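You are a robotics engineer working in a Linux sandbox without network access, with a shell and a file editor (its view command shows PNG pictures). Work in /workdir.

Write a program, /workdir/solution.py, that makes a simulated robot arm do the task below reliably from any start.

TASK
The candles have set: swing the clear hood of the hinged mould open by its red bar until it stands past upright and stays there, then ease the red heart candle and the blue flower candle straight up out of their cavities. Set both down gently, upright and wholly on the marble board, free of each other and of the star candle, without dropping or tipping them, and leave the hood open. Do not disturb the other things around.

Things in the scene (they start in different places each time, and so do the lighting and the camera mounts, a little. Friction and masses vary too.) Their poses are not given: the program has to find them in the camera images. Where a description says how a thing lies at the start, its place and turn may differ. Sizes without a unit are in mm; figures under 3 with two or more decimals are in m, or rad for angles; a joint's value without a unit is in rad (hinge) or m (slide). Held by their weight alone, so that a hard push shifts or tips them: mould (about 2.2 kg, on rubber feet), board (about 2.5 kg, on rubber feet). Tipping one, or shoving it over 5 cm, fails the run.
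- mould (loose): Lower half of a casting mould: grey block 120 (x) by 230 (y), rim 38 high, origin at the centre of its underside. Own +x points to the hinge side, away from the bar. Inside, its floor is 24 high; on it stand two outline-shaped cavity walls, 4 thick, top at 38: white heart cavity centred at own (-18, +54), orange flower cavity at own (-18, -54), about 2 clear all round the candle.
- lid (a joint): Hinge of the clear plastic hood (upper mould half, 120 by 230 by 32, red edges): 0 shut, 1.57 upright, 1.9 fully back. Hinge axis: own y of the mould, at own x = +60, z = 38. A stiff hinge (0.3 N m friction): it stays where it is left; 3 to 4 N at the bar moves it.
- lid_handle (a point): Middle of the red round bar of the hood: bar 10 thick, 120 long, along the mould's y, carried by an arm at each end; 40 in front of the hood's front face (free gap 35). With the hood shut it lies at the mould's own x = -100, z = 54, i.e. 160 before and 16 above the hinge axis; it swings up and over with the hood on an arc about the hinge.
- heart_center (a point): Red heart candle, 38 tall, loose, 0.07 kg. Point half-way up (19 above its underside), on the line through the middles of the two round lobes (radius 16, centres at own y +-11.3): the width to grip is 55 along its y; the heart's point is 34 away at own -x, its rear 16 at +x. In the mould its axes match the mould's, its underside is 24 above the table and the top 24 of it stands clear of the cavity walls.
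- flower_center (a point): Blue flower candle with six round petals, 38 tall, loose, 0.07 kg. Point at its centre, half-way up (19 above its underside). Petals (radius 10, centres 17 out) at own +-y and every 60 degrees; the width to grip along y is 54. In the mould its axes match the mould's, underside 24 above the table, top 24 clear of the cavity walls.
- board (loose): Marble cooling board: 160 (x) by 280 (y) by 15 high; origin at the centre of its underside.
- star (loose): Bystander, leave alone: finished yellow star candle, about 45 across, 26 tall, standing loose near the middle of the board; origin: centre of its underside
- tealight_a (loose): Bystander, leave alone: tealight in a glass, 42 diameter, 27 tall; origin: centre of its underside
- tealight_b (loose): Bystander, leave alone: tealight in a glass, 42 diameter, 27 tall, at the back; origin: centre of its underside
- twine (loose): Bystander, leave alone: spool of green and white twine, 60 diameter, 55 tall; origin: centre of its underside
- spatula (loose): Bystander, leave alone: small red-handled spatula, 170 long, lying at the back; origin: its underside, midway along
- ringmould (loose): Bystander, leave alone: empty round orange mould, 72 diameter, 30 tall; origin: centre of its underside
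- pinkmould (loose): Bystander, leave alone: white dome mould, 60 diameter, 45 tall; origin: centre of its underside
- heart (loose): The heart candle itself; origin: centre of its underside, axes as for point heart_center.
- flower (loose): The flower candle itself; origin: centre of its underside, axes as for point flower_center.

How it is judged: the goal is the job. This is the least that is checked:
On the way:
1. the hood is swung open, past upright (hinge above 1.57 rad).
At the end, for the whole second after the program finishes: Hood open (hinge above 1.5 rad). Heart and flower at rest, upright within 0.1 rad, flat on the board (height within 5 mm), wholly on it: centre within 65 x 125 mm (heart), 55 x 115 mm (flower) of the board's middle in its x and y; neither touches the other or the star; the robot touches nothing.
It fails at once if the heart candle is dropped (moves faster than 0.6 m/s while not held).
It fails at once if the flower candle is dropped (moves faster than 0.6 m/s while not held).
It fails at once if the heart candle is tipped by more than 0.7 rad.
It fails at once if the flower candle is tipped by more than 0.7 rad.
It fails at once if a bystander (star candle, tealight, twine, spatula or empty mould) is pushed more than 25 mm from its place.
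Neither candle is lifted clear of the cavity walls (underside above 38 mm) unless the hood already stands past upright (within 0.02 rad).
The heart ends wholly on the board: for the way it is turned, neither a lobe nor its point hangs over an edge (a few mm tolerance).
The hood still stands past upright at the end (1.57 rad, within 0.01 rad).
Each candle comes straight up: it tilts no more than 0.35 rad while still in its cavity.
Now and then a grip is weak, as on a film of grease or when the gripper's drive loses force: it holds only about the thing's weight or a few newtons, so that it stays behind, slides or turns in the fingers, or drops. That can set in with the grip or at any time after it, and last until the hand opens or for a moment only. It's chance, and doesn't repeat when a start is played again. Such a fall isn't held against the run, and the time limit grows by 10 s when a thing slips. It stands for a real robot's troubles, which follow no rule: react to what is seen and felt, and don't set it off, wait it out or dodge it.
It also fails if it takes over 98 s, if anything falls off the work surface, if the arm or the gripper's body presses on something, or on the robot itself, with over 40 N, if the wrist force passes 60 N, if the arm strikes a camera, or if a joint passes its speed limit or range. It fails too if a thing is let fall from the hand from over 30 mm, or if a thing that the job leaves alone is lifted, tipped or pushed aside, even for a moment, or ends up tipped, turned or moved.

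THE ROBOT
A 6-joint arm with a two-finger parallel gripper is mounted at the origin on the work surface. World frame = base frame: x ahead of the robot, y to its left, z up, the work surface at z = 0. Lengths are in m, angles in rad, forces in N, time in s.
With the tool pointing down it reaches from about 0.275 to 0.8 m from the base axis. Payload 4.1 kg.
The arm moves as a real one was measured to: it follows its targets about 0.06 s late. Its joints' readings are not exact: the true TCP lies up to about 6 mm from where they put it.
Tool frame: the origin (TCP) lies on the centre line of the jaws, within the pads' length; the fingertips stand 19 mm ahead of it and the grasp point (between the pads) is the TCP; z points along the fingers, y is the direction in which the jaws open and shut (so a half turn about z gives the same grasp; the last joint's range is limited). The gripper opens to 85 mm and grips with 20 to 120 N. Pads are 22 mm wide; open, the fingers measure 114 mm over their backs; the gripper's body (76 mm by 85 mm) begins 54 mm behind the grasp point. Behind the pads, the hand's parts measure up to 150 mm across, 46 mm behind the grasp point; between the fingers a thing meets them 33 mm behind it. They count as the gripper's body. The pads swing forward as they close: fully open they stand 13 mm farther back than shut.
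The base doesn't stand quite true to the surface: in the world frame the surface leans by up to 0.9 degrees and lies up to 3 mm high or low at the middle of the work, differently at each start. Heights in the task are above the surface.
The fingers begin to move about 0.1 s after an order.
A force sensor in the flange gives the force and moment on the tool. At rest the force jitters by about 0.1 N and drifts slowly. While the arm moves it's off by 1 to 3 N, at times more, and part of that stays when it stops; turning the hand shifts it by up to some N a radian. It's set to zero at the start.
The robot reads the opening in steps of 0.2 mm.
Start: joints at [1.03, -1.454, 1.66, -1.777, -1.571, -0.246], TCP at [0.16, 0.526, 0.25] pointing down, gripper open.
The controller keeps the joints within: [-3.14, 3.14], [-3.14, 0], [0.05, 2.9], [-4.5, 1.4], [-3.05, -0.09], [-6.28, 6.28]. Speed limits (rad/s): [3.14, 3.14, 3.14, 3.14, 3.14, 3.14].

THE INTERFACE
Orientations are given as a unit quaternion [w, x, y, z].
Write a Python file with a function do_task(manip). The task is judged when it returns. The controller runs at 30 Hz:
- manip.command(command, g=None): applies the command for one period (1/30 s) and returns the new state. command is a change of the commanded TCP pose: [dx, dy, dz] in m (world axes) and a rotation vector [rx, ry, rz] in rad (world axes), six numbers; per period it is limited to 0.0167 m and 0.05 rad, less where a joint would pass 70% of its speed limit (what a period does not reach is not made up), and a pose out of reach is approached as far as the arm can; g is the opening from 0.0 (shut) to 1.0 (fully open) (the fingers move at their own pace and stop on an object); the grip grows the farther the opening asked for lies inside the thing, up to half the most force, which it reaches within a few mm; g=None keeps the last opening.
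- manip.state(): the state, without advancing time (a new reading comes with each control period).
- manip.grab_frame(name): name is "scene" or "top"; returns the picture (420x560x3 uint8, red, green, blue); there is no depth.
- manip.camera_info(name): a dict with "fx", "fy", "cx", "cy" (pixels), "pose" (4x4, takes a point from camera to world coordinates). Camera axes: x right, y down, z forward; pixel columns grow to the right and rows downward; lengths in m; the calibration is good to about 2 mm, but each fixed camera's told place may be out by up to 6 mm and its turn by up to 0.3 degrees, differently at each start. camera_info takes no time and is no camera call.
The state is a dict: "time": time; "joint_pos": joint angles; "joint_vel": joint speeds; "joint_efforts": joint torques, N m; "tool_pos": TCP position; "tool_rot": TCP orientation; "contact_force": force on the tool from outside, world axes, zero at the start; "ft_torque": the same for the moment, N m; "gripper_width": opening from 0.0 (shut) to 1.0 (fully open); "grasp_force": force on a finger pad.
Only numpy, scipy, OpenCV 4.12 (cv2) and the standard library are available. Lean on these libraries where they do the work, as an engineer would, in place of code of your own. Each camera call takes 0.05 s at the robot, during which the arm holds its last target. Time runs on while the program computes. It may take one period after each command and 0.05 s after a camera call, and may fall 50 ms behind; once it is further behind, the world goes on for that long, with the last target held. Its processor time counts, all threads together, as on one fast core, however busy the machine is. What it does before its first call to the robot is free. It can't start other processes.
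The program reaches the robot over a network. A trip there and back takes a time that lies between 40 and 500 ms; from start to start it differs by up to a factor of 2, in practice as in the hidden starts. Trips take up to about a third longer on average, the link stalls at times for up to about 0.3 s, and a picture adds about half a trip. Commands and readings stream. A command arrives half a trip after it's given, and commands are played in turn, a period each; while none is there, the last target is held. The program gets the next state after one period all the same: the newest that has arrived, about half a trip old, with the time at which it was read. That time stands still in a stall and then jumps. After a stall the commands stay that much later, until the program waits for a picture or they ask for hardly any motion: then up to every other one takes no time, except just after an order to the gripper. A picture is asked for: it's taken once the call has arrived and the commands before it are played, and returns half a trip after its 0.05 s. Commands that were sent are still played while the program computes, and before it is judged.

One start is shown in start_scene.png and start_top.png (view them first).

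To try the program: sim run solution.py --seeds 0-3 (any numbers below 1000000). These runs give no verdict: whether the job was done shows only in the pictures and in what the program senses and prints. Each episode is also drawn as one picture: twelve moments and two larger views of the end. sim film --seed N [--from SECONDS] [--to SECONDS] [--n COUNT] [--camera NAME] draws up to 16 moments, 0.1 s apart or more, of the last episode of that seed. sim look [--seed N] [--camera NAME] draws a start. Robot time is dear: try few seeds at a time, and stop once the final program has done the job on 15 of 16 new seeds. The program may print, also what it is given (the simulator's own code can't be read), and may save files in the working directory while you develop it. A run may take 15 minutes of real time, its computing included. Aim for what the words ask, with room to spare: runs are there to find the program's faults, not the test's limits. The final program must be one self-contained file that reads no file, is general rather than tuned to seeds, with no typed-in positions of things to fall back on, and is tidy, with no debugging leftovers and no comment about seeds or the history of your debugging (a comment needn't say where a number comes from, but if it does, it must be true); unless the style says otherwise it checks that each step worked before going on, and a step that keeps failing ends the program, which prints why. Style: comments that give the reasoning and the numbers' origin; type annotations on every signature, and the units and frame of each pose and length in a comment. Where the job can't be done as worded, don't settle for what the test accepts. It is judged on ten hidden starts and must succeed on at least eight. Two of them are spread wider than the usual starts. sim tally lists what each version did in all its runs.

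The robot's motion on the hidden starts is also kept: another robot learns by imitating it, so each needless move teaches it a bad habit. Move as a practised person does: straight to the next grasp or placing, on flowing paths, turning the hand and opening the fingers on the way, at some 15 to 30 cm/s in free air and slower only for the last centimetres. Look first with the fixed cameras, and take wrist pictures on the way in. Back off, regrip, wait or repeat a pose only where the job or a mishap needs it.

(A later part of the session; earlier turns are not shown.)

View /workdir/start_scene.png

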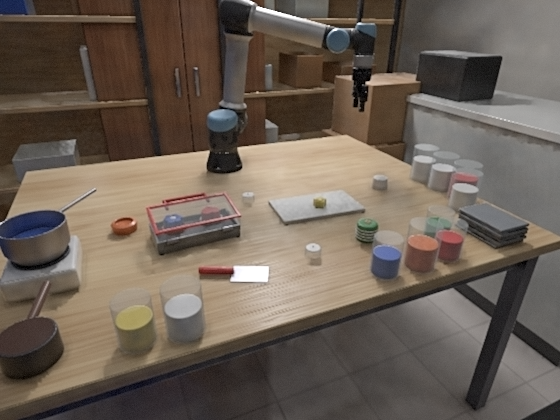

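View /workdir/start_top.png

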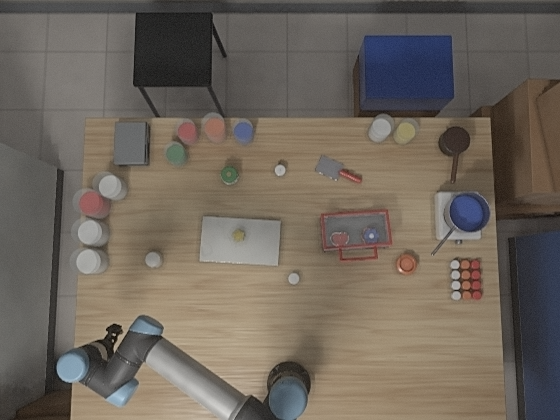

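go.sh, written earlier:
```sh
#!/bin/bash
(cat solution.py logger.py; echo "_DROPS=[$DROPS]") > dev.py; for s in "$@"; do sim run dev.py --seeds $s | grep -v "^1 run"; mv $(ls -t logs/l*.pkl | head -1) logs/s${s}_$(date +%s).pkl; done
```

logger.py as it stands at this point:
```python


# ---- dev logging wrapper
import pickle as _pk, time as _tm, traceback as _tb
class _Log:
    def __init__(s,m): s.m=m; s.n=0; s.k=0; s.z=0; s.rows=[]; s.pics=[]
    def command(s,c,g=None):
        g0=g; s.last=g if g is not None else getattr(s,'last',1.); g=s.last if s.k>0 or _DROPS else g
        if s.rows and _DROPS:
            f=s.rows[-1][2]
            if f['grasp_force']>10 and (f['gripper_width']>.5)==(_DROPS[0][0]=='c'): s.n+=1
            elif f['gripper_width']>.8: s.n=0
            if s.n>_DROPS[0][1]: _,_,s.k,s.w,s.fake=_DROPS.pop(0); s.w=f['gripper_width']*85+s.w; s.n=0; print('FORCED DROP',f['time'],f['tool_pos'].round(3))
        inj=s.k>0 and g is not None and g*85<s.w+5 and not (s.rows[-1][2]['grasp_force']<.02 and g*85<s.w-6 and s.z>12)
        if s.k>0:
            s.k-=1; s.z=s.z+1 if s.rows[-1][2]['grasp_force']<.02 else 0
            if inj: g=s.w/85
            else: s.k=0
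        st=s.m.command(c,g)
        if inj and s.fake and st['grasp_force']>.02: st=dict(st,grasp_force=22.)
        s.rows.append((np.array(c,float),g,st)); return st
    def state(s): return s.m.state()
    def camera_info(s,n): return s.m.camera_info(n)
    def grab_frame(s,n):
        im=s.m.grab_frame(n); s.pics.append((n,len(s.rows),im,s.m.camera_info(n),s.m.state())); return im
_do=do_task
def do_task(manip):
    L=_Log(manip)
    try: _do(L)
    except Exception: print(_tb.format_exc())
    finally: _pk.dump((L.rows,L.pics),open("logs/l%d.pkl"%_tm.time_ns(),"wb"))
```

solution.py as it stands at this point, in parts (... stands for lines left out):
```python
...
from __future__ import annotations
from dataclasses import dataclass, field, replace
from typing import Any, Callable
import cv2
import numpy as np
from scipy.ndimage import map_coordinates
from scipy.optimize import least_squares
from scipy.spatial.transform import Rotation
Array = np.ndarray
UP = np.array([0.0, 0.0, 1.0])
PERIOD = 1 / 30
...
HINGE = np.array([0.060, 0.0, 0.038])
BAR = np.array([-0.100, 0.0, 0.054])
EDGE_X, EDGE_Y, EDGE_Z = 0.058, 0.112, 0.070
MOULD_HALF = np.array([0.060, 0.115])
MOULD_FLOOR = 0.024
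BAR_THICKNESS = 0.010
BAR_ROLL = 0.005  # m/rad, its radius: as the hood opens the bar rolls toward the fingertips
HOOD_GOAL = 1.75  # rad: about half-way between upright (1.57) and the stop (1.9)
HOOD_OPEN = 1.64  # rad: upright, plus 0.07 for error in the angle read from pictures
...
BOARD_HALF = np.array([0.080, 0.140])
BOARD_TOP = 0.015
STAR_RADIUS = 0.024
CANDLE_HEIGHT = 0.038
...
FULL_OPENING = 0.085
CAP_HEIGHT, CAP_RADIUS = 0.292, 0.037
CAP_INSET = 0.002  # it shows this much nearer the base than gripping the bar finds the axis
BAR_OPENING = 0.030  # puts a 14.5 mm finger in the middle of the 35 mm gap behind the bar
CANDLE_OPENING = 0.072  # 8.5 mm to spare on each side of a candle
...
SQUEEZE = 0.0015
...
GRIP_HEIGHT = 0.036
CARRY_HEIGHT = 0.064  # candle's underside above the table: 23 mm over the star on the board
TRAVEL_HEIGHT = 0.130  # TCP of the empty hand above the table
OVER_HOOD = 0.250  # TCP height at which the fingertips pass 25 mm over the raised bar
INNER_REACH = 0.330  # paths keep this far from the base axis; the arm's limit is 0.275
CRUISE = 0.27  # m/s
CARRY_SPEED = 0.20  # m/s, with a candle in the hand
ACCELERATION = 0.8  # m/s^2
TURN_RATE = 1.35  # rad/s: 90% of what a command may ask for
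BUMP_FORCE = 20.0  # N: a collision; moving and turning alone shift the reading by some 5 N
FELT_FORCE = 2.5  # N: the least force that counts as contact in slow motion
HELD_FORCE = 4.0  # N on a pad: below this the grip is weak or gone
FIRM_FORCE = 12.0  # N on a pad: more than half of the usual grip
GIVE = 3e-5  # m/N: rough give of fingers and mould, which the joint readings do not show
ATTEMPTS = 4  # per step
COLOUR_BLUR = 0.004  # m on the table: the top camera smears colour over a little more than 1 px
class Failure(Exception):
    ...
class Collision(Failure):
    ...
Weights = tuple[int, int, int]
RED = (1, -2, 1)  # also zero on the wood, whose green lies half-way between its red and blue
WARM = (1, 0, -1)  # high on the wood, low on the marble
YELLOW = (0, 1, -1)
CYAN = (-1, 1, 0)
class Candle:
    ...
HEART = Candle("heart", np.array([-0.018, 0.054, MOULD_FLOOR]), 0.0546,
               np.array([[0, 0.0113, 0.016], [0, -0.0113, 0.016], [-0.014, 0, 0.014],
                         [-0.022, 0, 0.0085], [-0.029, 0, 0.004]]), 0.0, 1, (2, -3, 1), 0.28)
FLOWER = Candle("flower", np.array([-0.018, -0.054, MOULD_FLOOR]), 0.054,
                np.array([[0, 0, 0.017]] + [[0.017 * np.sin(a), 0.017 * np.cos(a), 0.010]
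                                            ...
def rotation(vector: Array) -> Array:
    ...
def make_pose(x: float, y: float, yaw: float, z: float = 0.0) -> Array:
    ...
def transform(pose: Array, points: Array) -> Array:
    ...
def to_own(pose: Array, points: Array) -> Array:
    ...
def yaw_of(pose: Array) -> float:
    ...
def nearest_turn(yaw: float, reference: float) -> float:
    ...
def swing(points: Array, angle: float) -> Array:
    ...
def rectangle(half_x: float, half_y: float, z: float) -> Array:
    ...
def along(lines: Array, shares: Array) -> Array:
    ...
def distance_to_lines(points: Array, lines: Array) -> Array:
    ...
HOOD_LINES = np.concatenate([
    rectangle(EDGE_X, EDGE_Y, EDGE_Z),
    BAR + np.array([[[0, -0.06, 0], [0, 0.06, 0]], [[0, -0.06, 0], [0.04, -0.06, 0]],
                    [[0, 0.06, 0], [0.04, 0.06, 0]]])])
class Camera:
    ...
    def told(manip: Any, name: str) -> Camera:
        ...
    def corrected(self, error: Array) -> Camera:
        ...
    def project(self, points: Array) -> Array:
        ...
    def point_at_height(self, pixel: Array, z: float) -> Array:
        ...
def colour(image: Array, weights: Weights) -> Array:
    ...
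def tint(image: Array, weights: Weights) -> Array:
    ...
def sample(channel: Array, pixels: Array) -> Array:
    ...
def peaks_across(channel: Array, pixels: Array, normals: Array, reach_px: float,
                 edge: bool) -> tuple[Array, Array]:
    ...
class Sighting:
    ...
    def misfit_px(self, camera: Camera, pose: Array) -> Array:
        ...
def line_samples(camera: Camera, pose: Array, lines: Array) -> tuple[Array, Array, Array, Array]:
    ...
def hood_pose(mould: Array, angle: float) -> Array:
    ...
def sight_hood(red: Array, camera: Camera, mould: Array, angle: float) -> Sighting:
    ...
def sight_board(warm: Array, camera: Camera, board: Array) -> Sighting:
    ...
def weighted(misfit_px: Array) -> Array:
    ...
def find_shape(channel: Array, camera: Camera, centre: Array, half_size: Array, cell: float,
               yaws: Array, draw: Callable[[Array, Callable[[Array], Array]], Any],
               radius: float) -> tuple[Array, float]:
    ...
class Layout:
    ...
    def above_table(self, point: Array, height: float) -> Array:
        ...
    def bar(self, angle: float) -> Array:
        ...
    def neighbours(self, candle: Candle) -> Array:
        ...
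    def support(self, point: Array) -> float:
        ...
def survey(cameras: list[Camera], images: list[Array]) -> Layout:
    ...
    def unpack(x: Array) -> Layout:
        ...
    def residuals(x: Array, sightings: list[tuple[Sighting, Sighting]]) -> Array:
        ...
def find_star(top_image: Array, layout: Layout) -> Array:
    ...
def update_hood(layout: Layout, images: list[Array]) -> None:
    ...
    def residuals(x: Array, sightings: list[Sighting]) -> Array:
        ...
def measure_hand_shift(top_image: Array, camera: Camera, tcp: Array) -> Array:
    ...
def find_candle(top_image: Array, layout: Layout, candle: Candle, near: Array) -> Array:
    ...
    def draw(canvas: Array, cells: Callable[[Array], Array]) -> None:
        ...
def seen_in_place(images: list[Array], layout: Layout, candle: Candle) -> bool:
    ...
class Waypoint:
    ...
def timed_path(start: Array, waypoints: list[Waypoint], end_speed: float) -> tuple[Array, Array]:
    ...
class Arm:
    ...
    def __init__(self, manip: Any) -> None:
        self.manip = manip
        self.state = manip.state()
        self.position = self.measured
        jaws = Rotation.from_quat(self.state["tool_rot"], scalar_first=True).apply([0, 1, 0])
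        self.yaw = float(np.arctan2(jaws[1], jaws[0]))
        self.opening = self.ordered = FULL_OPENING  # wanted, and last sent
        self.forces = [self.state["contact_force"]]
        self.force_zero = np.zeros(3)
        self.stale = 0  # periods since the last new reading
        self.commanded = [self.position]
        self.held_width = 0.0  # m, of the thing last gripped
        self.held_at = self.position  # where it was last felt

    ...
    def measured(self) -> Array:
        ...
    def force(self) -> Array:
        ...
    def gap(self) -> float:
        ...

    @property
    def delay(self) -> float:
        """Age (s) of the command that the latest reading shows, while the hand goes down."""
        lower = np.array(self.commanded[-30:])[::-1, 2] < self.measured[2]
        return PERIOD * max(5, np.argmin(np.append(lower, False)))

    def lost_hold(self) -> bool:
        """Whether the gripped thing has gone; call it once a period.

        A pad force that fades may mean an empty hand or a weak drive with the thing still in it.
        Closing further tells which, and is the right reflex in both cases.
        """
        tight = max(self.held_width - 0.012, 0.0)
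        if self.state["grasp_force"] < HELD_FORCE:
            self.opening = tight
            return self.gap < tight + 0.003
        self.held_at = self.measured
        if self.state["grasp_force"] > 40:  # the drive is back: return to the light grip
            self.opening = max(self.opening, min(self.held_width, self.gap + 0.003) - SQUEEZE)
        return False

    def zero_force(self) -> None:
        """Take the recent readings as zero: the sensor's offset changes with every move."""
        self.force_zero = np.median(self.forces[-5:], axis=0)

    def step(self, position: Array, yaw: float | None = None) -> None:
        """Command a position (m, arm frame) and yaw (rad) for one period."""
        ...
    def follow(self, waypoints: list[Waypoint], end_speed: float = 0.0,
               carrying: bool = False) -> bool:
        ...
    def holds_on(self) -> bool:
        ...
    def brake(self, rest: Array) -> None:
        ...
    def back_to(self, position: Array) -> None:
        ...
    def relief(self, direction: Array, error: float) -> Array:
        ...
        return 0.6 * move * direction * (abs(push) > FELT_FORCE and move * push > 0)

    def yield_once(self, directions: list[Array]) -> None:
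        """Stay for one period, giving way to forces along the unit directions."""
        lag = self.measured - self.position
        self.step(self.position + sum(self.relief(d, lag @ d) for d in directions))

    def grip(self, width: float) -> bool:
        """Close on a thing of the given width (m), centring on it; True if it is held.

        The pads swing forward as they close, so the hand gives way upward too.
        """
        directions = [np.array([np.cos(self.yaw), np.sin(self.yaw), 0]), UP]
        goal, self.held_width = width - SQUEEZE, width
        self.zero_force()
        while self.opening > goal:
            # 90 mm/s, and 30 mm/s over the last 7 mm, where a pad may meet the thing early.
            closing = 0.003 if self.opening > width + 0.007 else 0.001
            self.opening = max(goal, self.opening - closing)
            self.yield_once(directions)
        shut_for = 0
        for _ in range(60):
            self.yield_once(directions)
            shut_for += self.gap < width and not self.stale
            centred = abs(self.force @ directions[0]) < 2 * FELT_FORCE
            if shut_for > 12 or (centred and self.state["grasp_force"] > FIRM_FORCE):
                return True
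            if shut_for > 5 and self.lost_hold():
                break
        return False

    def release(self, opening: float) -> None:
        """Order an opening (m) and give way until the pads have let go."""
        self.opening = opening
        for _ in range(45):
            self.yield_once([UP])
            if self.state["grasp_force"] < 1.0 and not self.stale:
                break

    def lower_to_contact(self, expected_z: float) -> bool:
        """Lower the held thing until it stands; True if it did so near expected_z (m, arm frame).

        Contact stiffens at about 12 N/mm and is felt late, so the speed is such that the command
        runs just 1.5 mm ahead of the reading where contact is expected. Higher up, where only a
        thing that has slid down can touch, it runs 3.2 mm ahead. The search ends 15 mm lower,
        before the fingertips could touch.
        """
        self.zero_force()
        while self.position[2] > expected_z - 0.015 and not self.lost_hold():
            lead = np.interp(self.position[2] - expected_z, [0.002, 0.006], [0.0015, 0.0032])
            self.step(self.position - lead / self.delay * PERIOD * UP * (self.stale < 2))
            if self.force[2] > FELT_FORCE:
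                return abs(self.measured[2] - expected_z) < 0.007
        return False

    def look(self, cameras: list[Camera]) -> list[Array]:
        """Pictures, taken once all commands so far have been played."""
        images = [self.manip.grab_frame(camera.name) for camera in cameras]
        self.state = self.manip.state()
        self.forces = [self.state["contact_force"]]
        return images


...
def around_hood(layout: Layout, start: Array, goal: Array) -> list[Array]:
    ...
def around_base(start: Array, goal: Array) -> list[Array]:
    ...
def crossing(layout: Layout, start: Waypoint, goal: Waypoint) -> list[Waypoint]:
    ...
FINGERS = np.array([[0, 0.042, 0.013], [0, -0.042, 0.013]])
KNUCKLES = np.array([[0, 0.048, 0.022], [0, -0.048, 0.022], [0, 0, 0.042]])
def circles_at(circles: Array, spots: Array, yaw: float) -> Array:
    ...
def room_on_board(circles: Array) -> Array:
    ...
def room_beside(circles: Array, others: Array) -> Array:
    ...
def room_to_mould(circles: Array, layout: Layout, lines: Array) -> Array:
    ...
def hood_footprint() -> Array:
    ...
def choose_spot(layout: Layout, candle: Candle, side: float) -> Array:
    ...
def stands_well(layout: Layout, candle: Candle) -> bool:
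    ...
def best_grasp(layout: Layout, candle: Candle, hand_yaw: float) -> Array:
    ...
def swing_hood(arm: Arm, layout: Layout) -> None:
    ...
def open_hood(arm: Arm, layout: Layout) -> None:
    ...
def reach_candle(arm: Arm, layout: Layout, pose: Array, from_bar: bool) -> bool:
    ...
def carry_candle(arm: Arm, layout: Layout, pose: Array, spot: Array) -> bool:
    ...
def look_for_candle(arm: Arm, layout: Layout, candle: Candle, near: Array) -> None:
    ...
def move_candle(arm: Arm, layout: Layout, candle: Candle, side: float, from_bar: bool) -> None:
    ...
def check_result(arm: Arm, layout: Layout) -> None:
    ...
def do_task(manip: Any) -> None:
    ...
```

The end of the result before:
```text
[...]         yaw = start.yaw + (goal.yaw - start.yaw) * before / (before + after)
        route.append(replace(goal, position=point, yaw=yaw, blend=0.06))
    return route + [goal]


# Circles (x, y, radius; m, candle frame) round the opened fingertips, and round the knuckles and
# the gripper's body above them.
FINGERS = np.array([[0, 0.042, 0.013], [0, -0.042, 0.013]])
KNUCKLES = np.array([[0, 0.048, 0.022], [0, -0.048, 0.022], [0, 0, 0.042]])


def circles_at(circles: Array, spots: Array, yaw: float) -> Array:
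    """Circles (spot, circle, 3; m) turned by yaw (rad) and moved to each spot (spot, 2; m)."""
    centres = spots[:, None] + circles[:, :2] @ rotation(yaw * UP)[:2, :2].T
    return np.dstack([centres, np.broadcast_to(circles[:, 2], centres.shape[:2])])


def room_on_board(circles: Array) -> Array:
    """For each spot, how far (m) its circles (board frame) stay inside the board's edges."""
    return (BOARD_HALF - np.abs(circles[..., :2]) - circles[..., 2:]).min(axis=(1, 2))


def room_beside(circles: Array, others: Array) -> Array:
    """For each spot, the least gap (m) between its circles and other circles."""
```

```bash
cd /workdir; python3 - <<'E'
s=open('solution.py').read()
def rep(a,b):
    global s
    assert s.count(a)==1,(a,s.count(a)); s=s.replace(a,b)
def between(a,b,new):
    global s
    i=s.index(a); j=s.index(b,i) if b else len(s); s=s[:i]+new+s[j:]
between("    def lost_hold","    def zero_force",'''    @property
    def tight(self) -> float:
        """Opening (m) well inside the gripped thing, however it is turned."""
        return max(self.held_width - 0.012, 0.0)

    @property
    def empty(self) -> bool:
        """Whether the fingers have closed so far that the thing cannot be between them."""
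        return self.gap < self.tight + 0.003

    def lost_hold(self) -> bool:
        """Whether the gripped thing has gone; call it once a period.

        A pad force that fades may mean an empty hand or a weak drive with the thing still in it.
        Closing further tells which, and is the right reflex in both cases.
        """
        if self.state["grasp_force"] < HELD_FORCE:
            self.opening = self.tight
            return self.empty
        self.held_at = self.measured
        if self.state["grasp_force"] > 40:  # the drive is back: return to the light grip
            self.opening = max(self.opening, min(self.held_width, self.gap + 0.003) - SQUEEZE)
        return False

''')
rep('''    def grip(self, width: float) -> bool:
        """Close on a thing of the given width (m), centring on it; True if it is held.
''','''    def grip(self, width: float) -> bool:
        """Take a firm hold of a thing of the given width (m), afresh if the first feels weak."""
        opened = self.opening
        if self.close_on(width):
            return True
        if self.empty:
            return False
        print("the grip feels weak; gripping again")
        self.release(opened)
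        return self.close_on(width)

    def close_on(self, width: float) -> bool:
        """Close on a thing of the given width (m), centring on it; True if it is firmly held.
''')
between("        shut_for = 0\n","    def lower_to_contact",'''        shut_for = 0  # readings since the fingers reached the thing's width
        for _ in range(90):
            self.yield_once(directions)
            shut_for += self.gap < width and not self.stale
            if self.state["grasp_force"] > FIRM_FORCE:
                if abs(self.force @ directions[0]) < 2 * FELT_FORCE or shut_for > 12:
                    return True
            elif shut_for > 24 or self.empty:
                break
            elif shut_for > 5:  # it may be turned a little, and so narrower
                self.opening = self.tight
        return False

    def release(self, opening: float) -> None:
        """Order an opening (m) and give way until the pads have let go."""
        self.opening = opening
        for _ in range(60):
            self.yield_once([UP])
            if self.gap > self.held_width + 0.002:
                return
        raise Failure("the fingers do not open")

''')
rep("# m, of the thing last gripped\n        self.held_at = self.position  # where it was last felt","# m, of the thing last gripped\n        self.held_at = self.position  # m, arm frame: where it was last felt")
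rep("        self.forces = [self.state[\"contact_force\"]]\n        self.force_zero","        self.forces = [self.state[\"contact_force\"]]  # N, world axes: recent readings\n        self.force_zero")
rep("        self.commanded = [self.position]\n","        self.commanded = [self.position]  # m, arm frame: one for each period so far\n")
open('solution.py','w').write(s)
l=open('logger.py').read()
l=l.replace("        if s.rows and _DROPS:\n","""        if _DROPS and _DROPS[0][0]=='w':
            if 40<g*85<_DROPS[0][1]: g=_DROPS[0][1]/85; s.n=1
            elif g*85>65 and s.n==1: _DROPS.pop(0); s.n=0
        elif s.rows and _DROPS:
""").replace("g=s.last if s.k>0 or _DROPS else g","g=s.last")
open('logger.py','w').write(l)
E
DROPS="('b',2,90,1.25,1),('w',54.4),('c',2,90,2.5,0)" ./go.sh 30; DROPS="('c',60,90,2.5,0)" ./go.sh 31
```

```text
seed 30: ran (36.64 s, 0.34 s of it while the program computed)
  peaks (forces smoothed over 0.04 s; joint_speed as a share of its limit): {'wrist_N': 22.96, 'joint_speed': 0.4}
  printed:
    FORCED DROP 4.3833 [0.406 0.184 0.072]
    the grip feels weak; gripping again
    FORCED DROP 13.6083 [0.482 0.126 0.059]
    the flower was not felt to stand on its spot; looking for it
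    done: hood at 1.74 rad, both candles on the board
seed 30 drawn, picture: /workdir/pics/film_35_30.png
seed 31: ran (31.51 s, 0.42 s of it while the program computed)
  peaks (forces smoothed over 0.04 s; joint_speed as a share of its limit): {'wrist_N': 12.56, 'joint_speed': 0.41}
  printed:
    FORCED DROP 12.9417 [0.564 0.12  0.101]
    the heart was not felt to stand on its spot; looking for it
    done: hood at 1.75 rad, both candles on the board
seed 31 drawn, picture: /workdir/pics/film_36_31.png
```

```bash
cd /workdir; md5sum solution.py; sim run solution.py --seeds 100-107
```

```text
4e8f3bb7e9cd5ba434cdeec53b7c6a37  solution.py
seed 100: ran (25.08 s, 0.32 s of it while the program computed)
  peaks (forces smoothed over 0.04 s; joint_speed as a share of its limit): {'wrist_N': 22.04, 'joint_speed': 0.41}
  printed:
    done: hood at 1.75 rad, both candles on the board
seed 101: ran (28.16 s, 0.16 s of it while the program computed)
  peaks (forces smoothed over 0.04 s; joint_speed as a share of its limit): {'wrist_N': 11.19, 'joint_speed': 0.41}
  printed:
    done: hood at 1.75 rad, both candles on the board
seed 102: ran (27.38 s, 0.21 s of it while the program computed)
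  peaks (forces smoothed over 0.04 s; joint_speed as a share of its limit): {'wrist_N': 25.32, 'joint_speed': 0.41}
  printed:
    done: hood at 1.71 rad, both candles on the board
seed 103: ran (28.28 s, 0.24 s of it while the program computed)
  peaks (forces smoothed over 0.04 s; joint_speed as a share of its limit): {'wrist_N': 21.06, 'joint_speed': 0.4}
  printed:
    done: hood at 1.76 rad, both candles on the board
seed 104: ran (26.04 s, 0.22 s of it while the program computed)
  peaks (forces smoothed over 0.04 s; joint_speed as a share of its limit): {'wrist_N': 11.2, 'joint_speed': 0.41}
  printed:
    done: hood at 1.75 rad, both candles on the board
seed 105: ran (24.97 s, 0.24 s of it while the program computed)
  peaks (forces smoothed over 0.04 s; joint_speed as a share of its limit): {'wrist_N': 16.11, 'joint_speed': 0.4}
  printed:
    done: hood at 1.74 rad, both candles on the board
seed 106: ran (26.11 s, 0.31 s of it while the program computed)
  peaks (forces smoothed over 0.04 s; joint_speed as a share of its limit): {'wrist_N': 17.84, 'joint_speed': 0.4}
  printed:
    done: hood at 1.75 rad, both candles on the board
seed 107: ran (25.54 s, 0.22 s of it while the program computed)
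  peaks (forces smoothed over 0.04 s; joint_speed as a share of its limit): {'wrist_N': 13.94, 'joint_speed': 0.4}
  printed:
    done: hood at 1.77 rad, both candles on the board
seed 100 drawn, picture: /workdir/pics/film_44_100.png
seed 101 drawn, picture: /workdir/pics/film_44_101.png
seed 102 drawn, picture: /workdir/pics/film_44_102.png
seed 103 drawn, picture: /workdir/pics/film_44_103.png
seed 104 drawn, picture: /workdir/pics/film_44_104.png
seed 105 drawn, picture: /workdir/pics/film_44_105.png
seed 106 drawn, picture: /workdir/pics/film_44_106.png
seed 107 drawn, picture: /workdir/pics/film_44_107.png
8 run
```

```bash
cd /workdir; sim run solution.py --seeds 108-115 | grep -v drawn; python3 - <<'E'
import cv2,glob,numpy as np
for name,rng in(('z.png',range(100,108)),('z2.png',range(108,116))):
    T=[]
    for s in rng:
        im=cv2.imread(glob.glob('pics/film_*_%d.png'%s)[0]); t=np.hstack([im[800:1010,130:480],im[820:1030,690:1090]]); t=cv2.resize(t,None,fx=1.25,fy=1.25,interpolation=cv2.INTER_CUBIC); cv2.putText(t,str(s),(5,20),0,.7,(0,255,255),2); T.append(t)
    cv2.imwrite(name,np.vstack([np.hstack(T[i:i+2]) for i in range(0,8,2)]))
E
```

View /workdir/z.png

View /workdir/z2.png

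```text
seed 108: ran (27.87 s, 0.23 s of it while the program computed)
  peaks (forces smoothed over 0.04 s; joint_speed as a share of its limit): {'wrist_N': 16.72, 'joint_speed': 0.41}
  printed:
    done: hood at 1.73 rad, both candles on the board
seed 109: ran (31.73 s, 0.19 s of it while the program computed)
  peaks (forces smoothed over 0.04 s; joint_speed as a share of its limit): {'wrist_N': 24.49, 'joint_speed': 0.42}
  printed:
    done: hood at 1.74 rad, both candles on the board
seed 110: ran (25.95 s, 0.23 s of it while the program computed)
  peaks (forces smoothed over 0.04 s; joint_speed as a share of its limit): {'wrist_N': 15.46, 'joint_speed': 0.41}
  printed:
    done: hood at 1.76 rad, both candles on the board
seed 111: ran (25.03 s, 0.23 s of it while the program computed)
  peaks (forces smoothed over 0.04 s; joint_speed as a share of its limit): {'wrist_N': 19.61, 'joint_speed': 0.4}
  printed:
    done: hood at 1.75 rad, both candles on the board
seed 112: ran (25.62 s, 0.12 s of it while the program computed)
  peaks (forces smoothed over 0.04 s; joint_speed as a share of its limit): {'wrist_N': 17.73, 'joint_speed': 0.42}
  printed:
    done: hood at 1.77 rad, both candles on the board
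seed 113: ran (27.28 s, 0.28 s of it while the program computed)
  peaks (forces smoothed over 0.04 s; joint_speed as a share of its limit): {'wrist_N': 15.77, 'joint_speed': 0.4}
  printed:
    done: hood at 1.75 rad, both candles on the board
seed 114: ran (29.31 s, 0.25 s of it while the program computed)
  peaks (forces smoothed over 0.04 s; joint_speed as a share of its limit): {'wrist_N': 15.22, 'joint_speed': 0.42}
  printed:
    done: hood at 1.74 rad, both candles on the board
seed 115: ran (29.71 s, 0.21 s of it while the program computed)
  peaks (forces smoothed over 0.04 s; joint_speed as a share of its limit): {'wrist_N': 14.06, 'joint_speed': 0.4}
  printed:
    done: hood at 1.75 rad, both candles on the board
8 run
```

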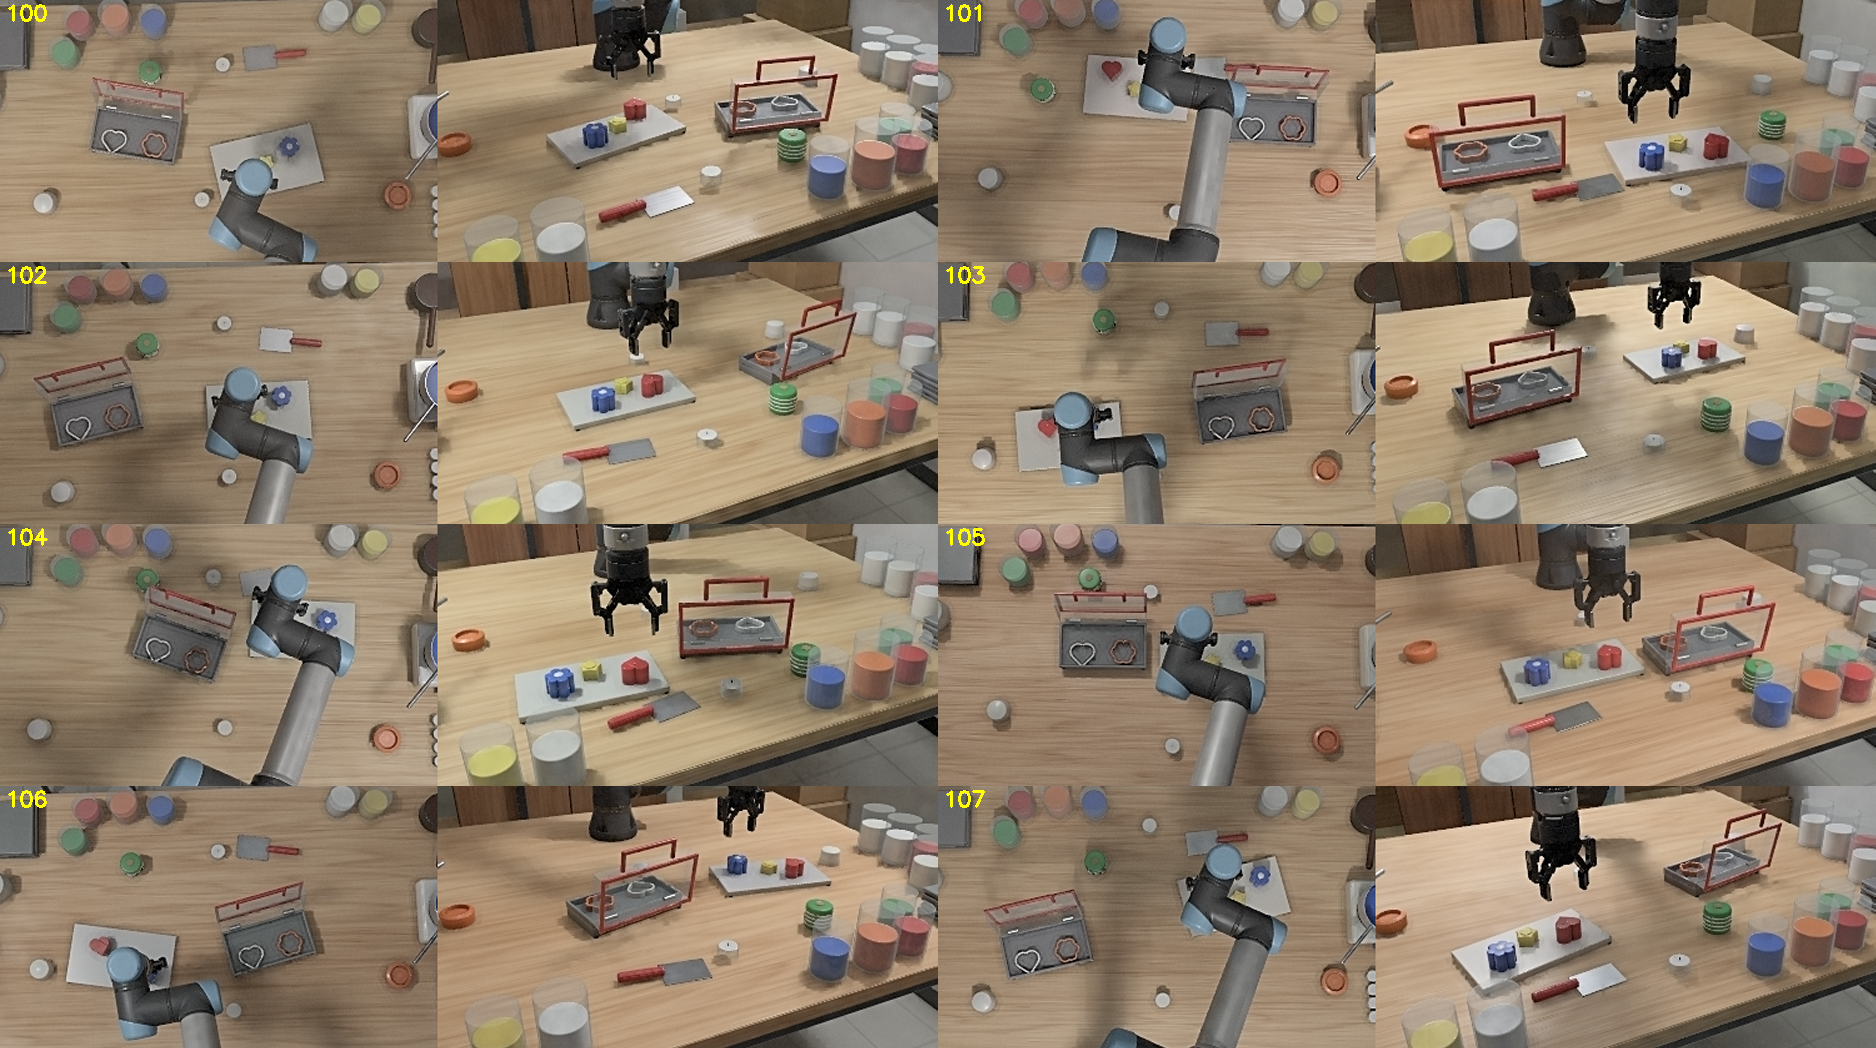

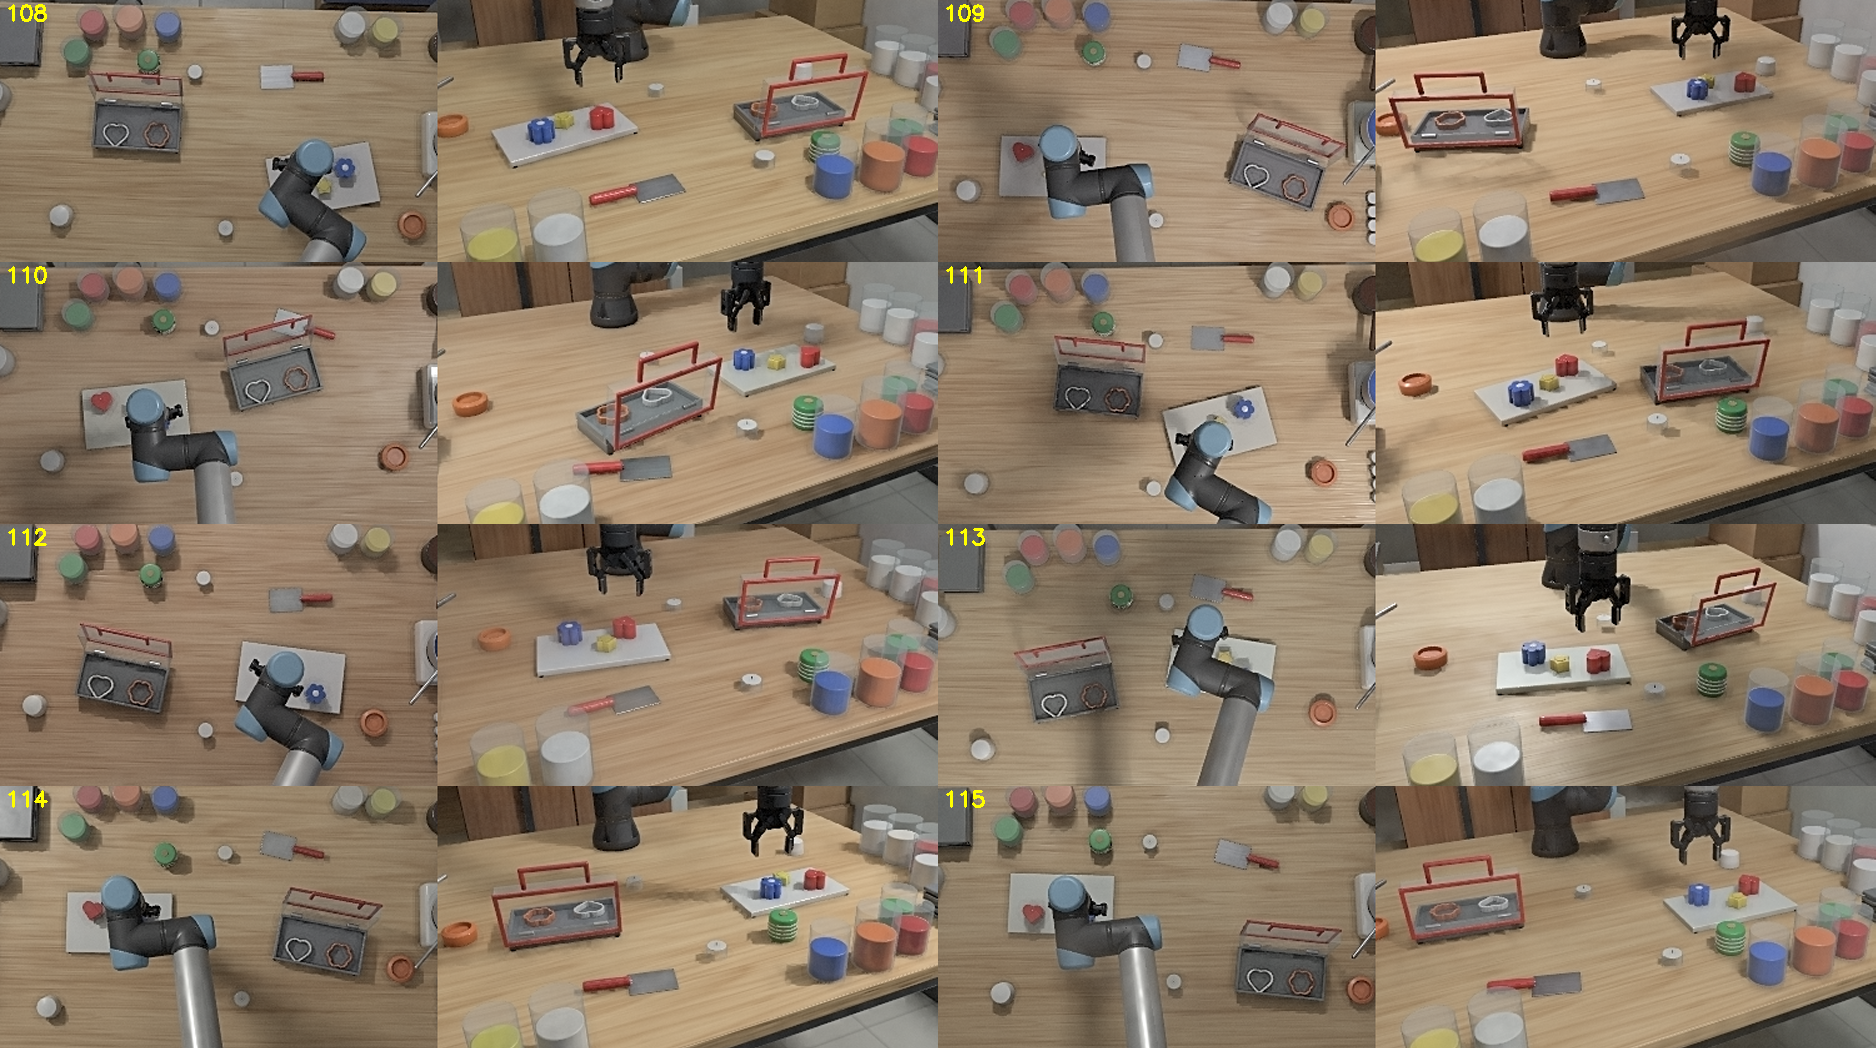

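```bash
cd /workdir; sim film --seed 104 --n 2 --camera top; sim tally | tail -8; mkdir -p dev && mv v[0-3].py t[1-7].py exp.py probe.py dev.py logger.py plot.py go.sh z.png z2.png data logs dev/; md5sum solution.py; grep -nE "DBG|seed|open\(" solution.py; ls -t pics | head -1; cp pics/$(ls -t pics | head -1) /tmp/f.png
```

View /tmp/f.png

```text
picture: /workdir/pics/part_0_104.png
version 11, dev.py: 1 runs, on seeds 10; peak wrist force 14 N, highest fall 33 mm, largest shift of a thing to be left alone 0 mm
version 12, dev.py: 1 runs, on seeds 7; peak wrist force 12 N, highest fall 0 mm, largest shift of a thing to be left alone 0 mm
version 13, dev.py: 1 runs, on seeds 5; peak wrist force 12 N, highest fall 0 mm, largest shift of a thing to be left alone 0 mm
version 14, dev.py: 6 runs, on seeds 20-25; peak wrist force 17 N, highest fall 0 mm, largest shift of a thing to be left alone 0 mm
version 15, dev.py: 1 runs, on seeds 25; peak wrist force 13 N, highest fall 0 mm, largest shift of a thing to be left alone 0 mm
version 16, dev.py: 1 runs, on seeds 30; peak wrist force 23 N, highest fall 2 mm, largest shift of a thing to be left alone 0 mm
version 17, dev.py: 1 runs, on seeds 31; peak wrist force 13 N, highest fall 21 mm, largest shift of a thing to be left alone 0 mm
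version 18, solution.py as it stands: 16 runs, on seeds 100-115; peak wrist force 25 N, highest fall 0 mm, largest shift of a thing to be left alone 0 mm
4e8f3bb7e9cd5ba434cdeec53b7c6a37  solution.py
part_0_104.png
```

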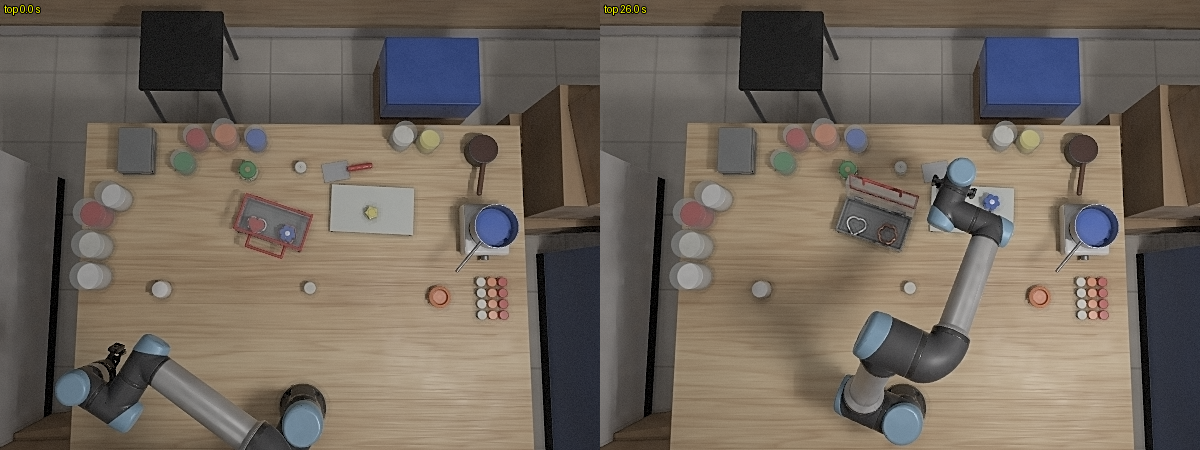

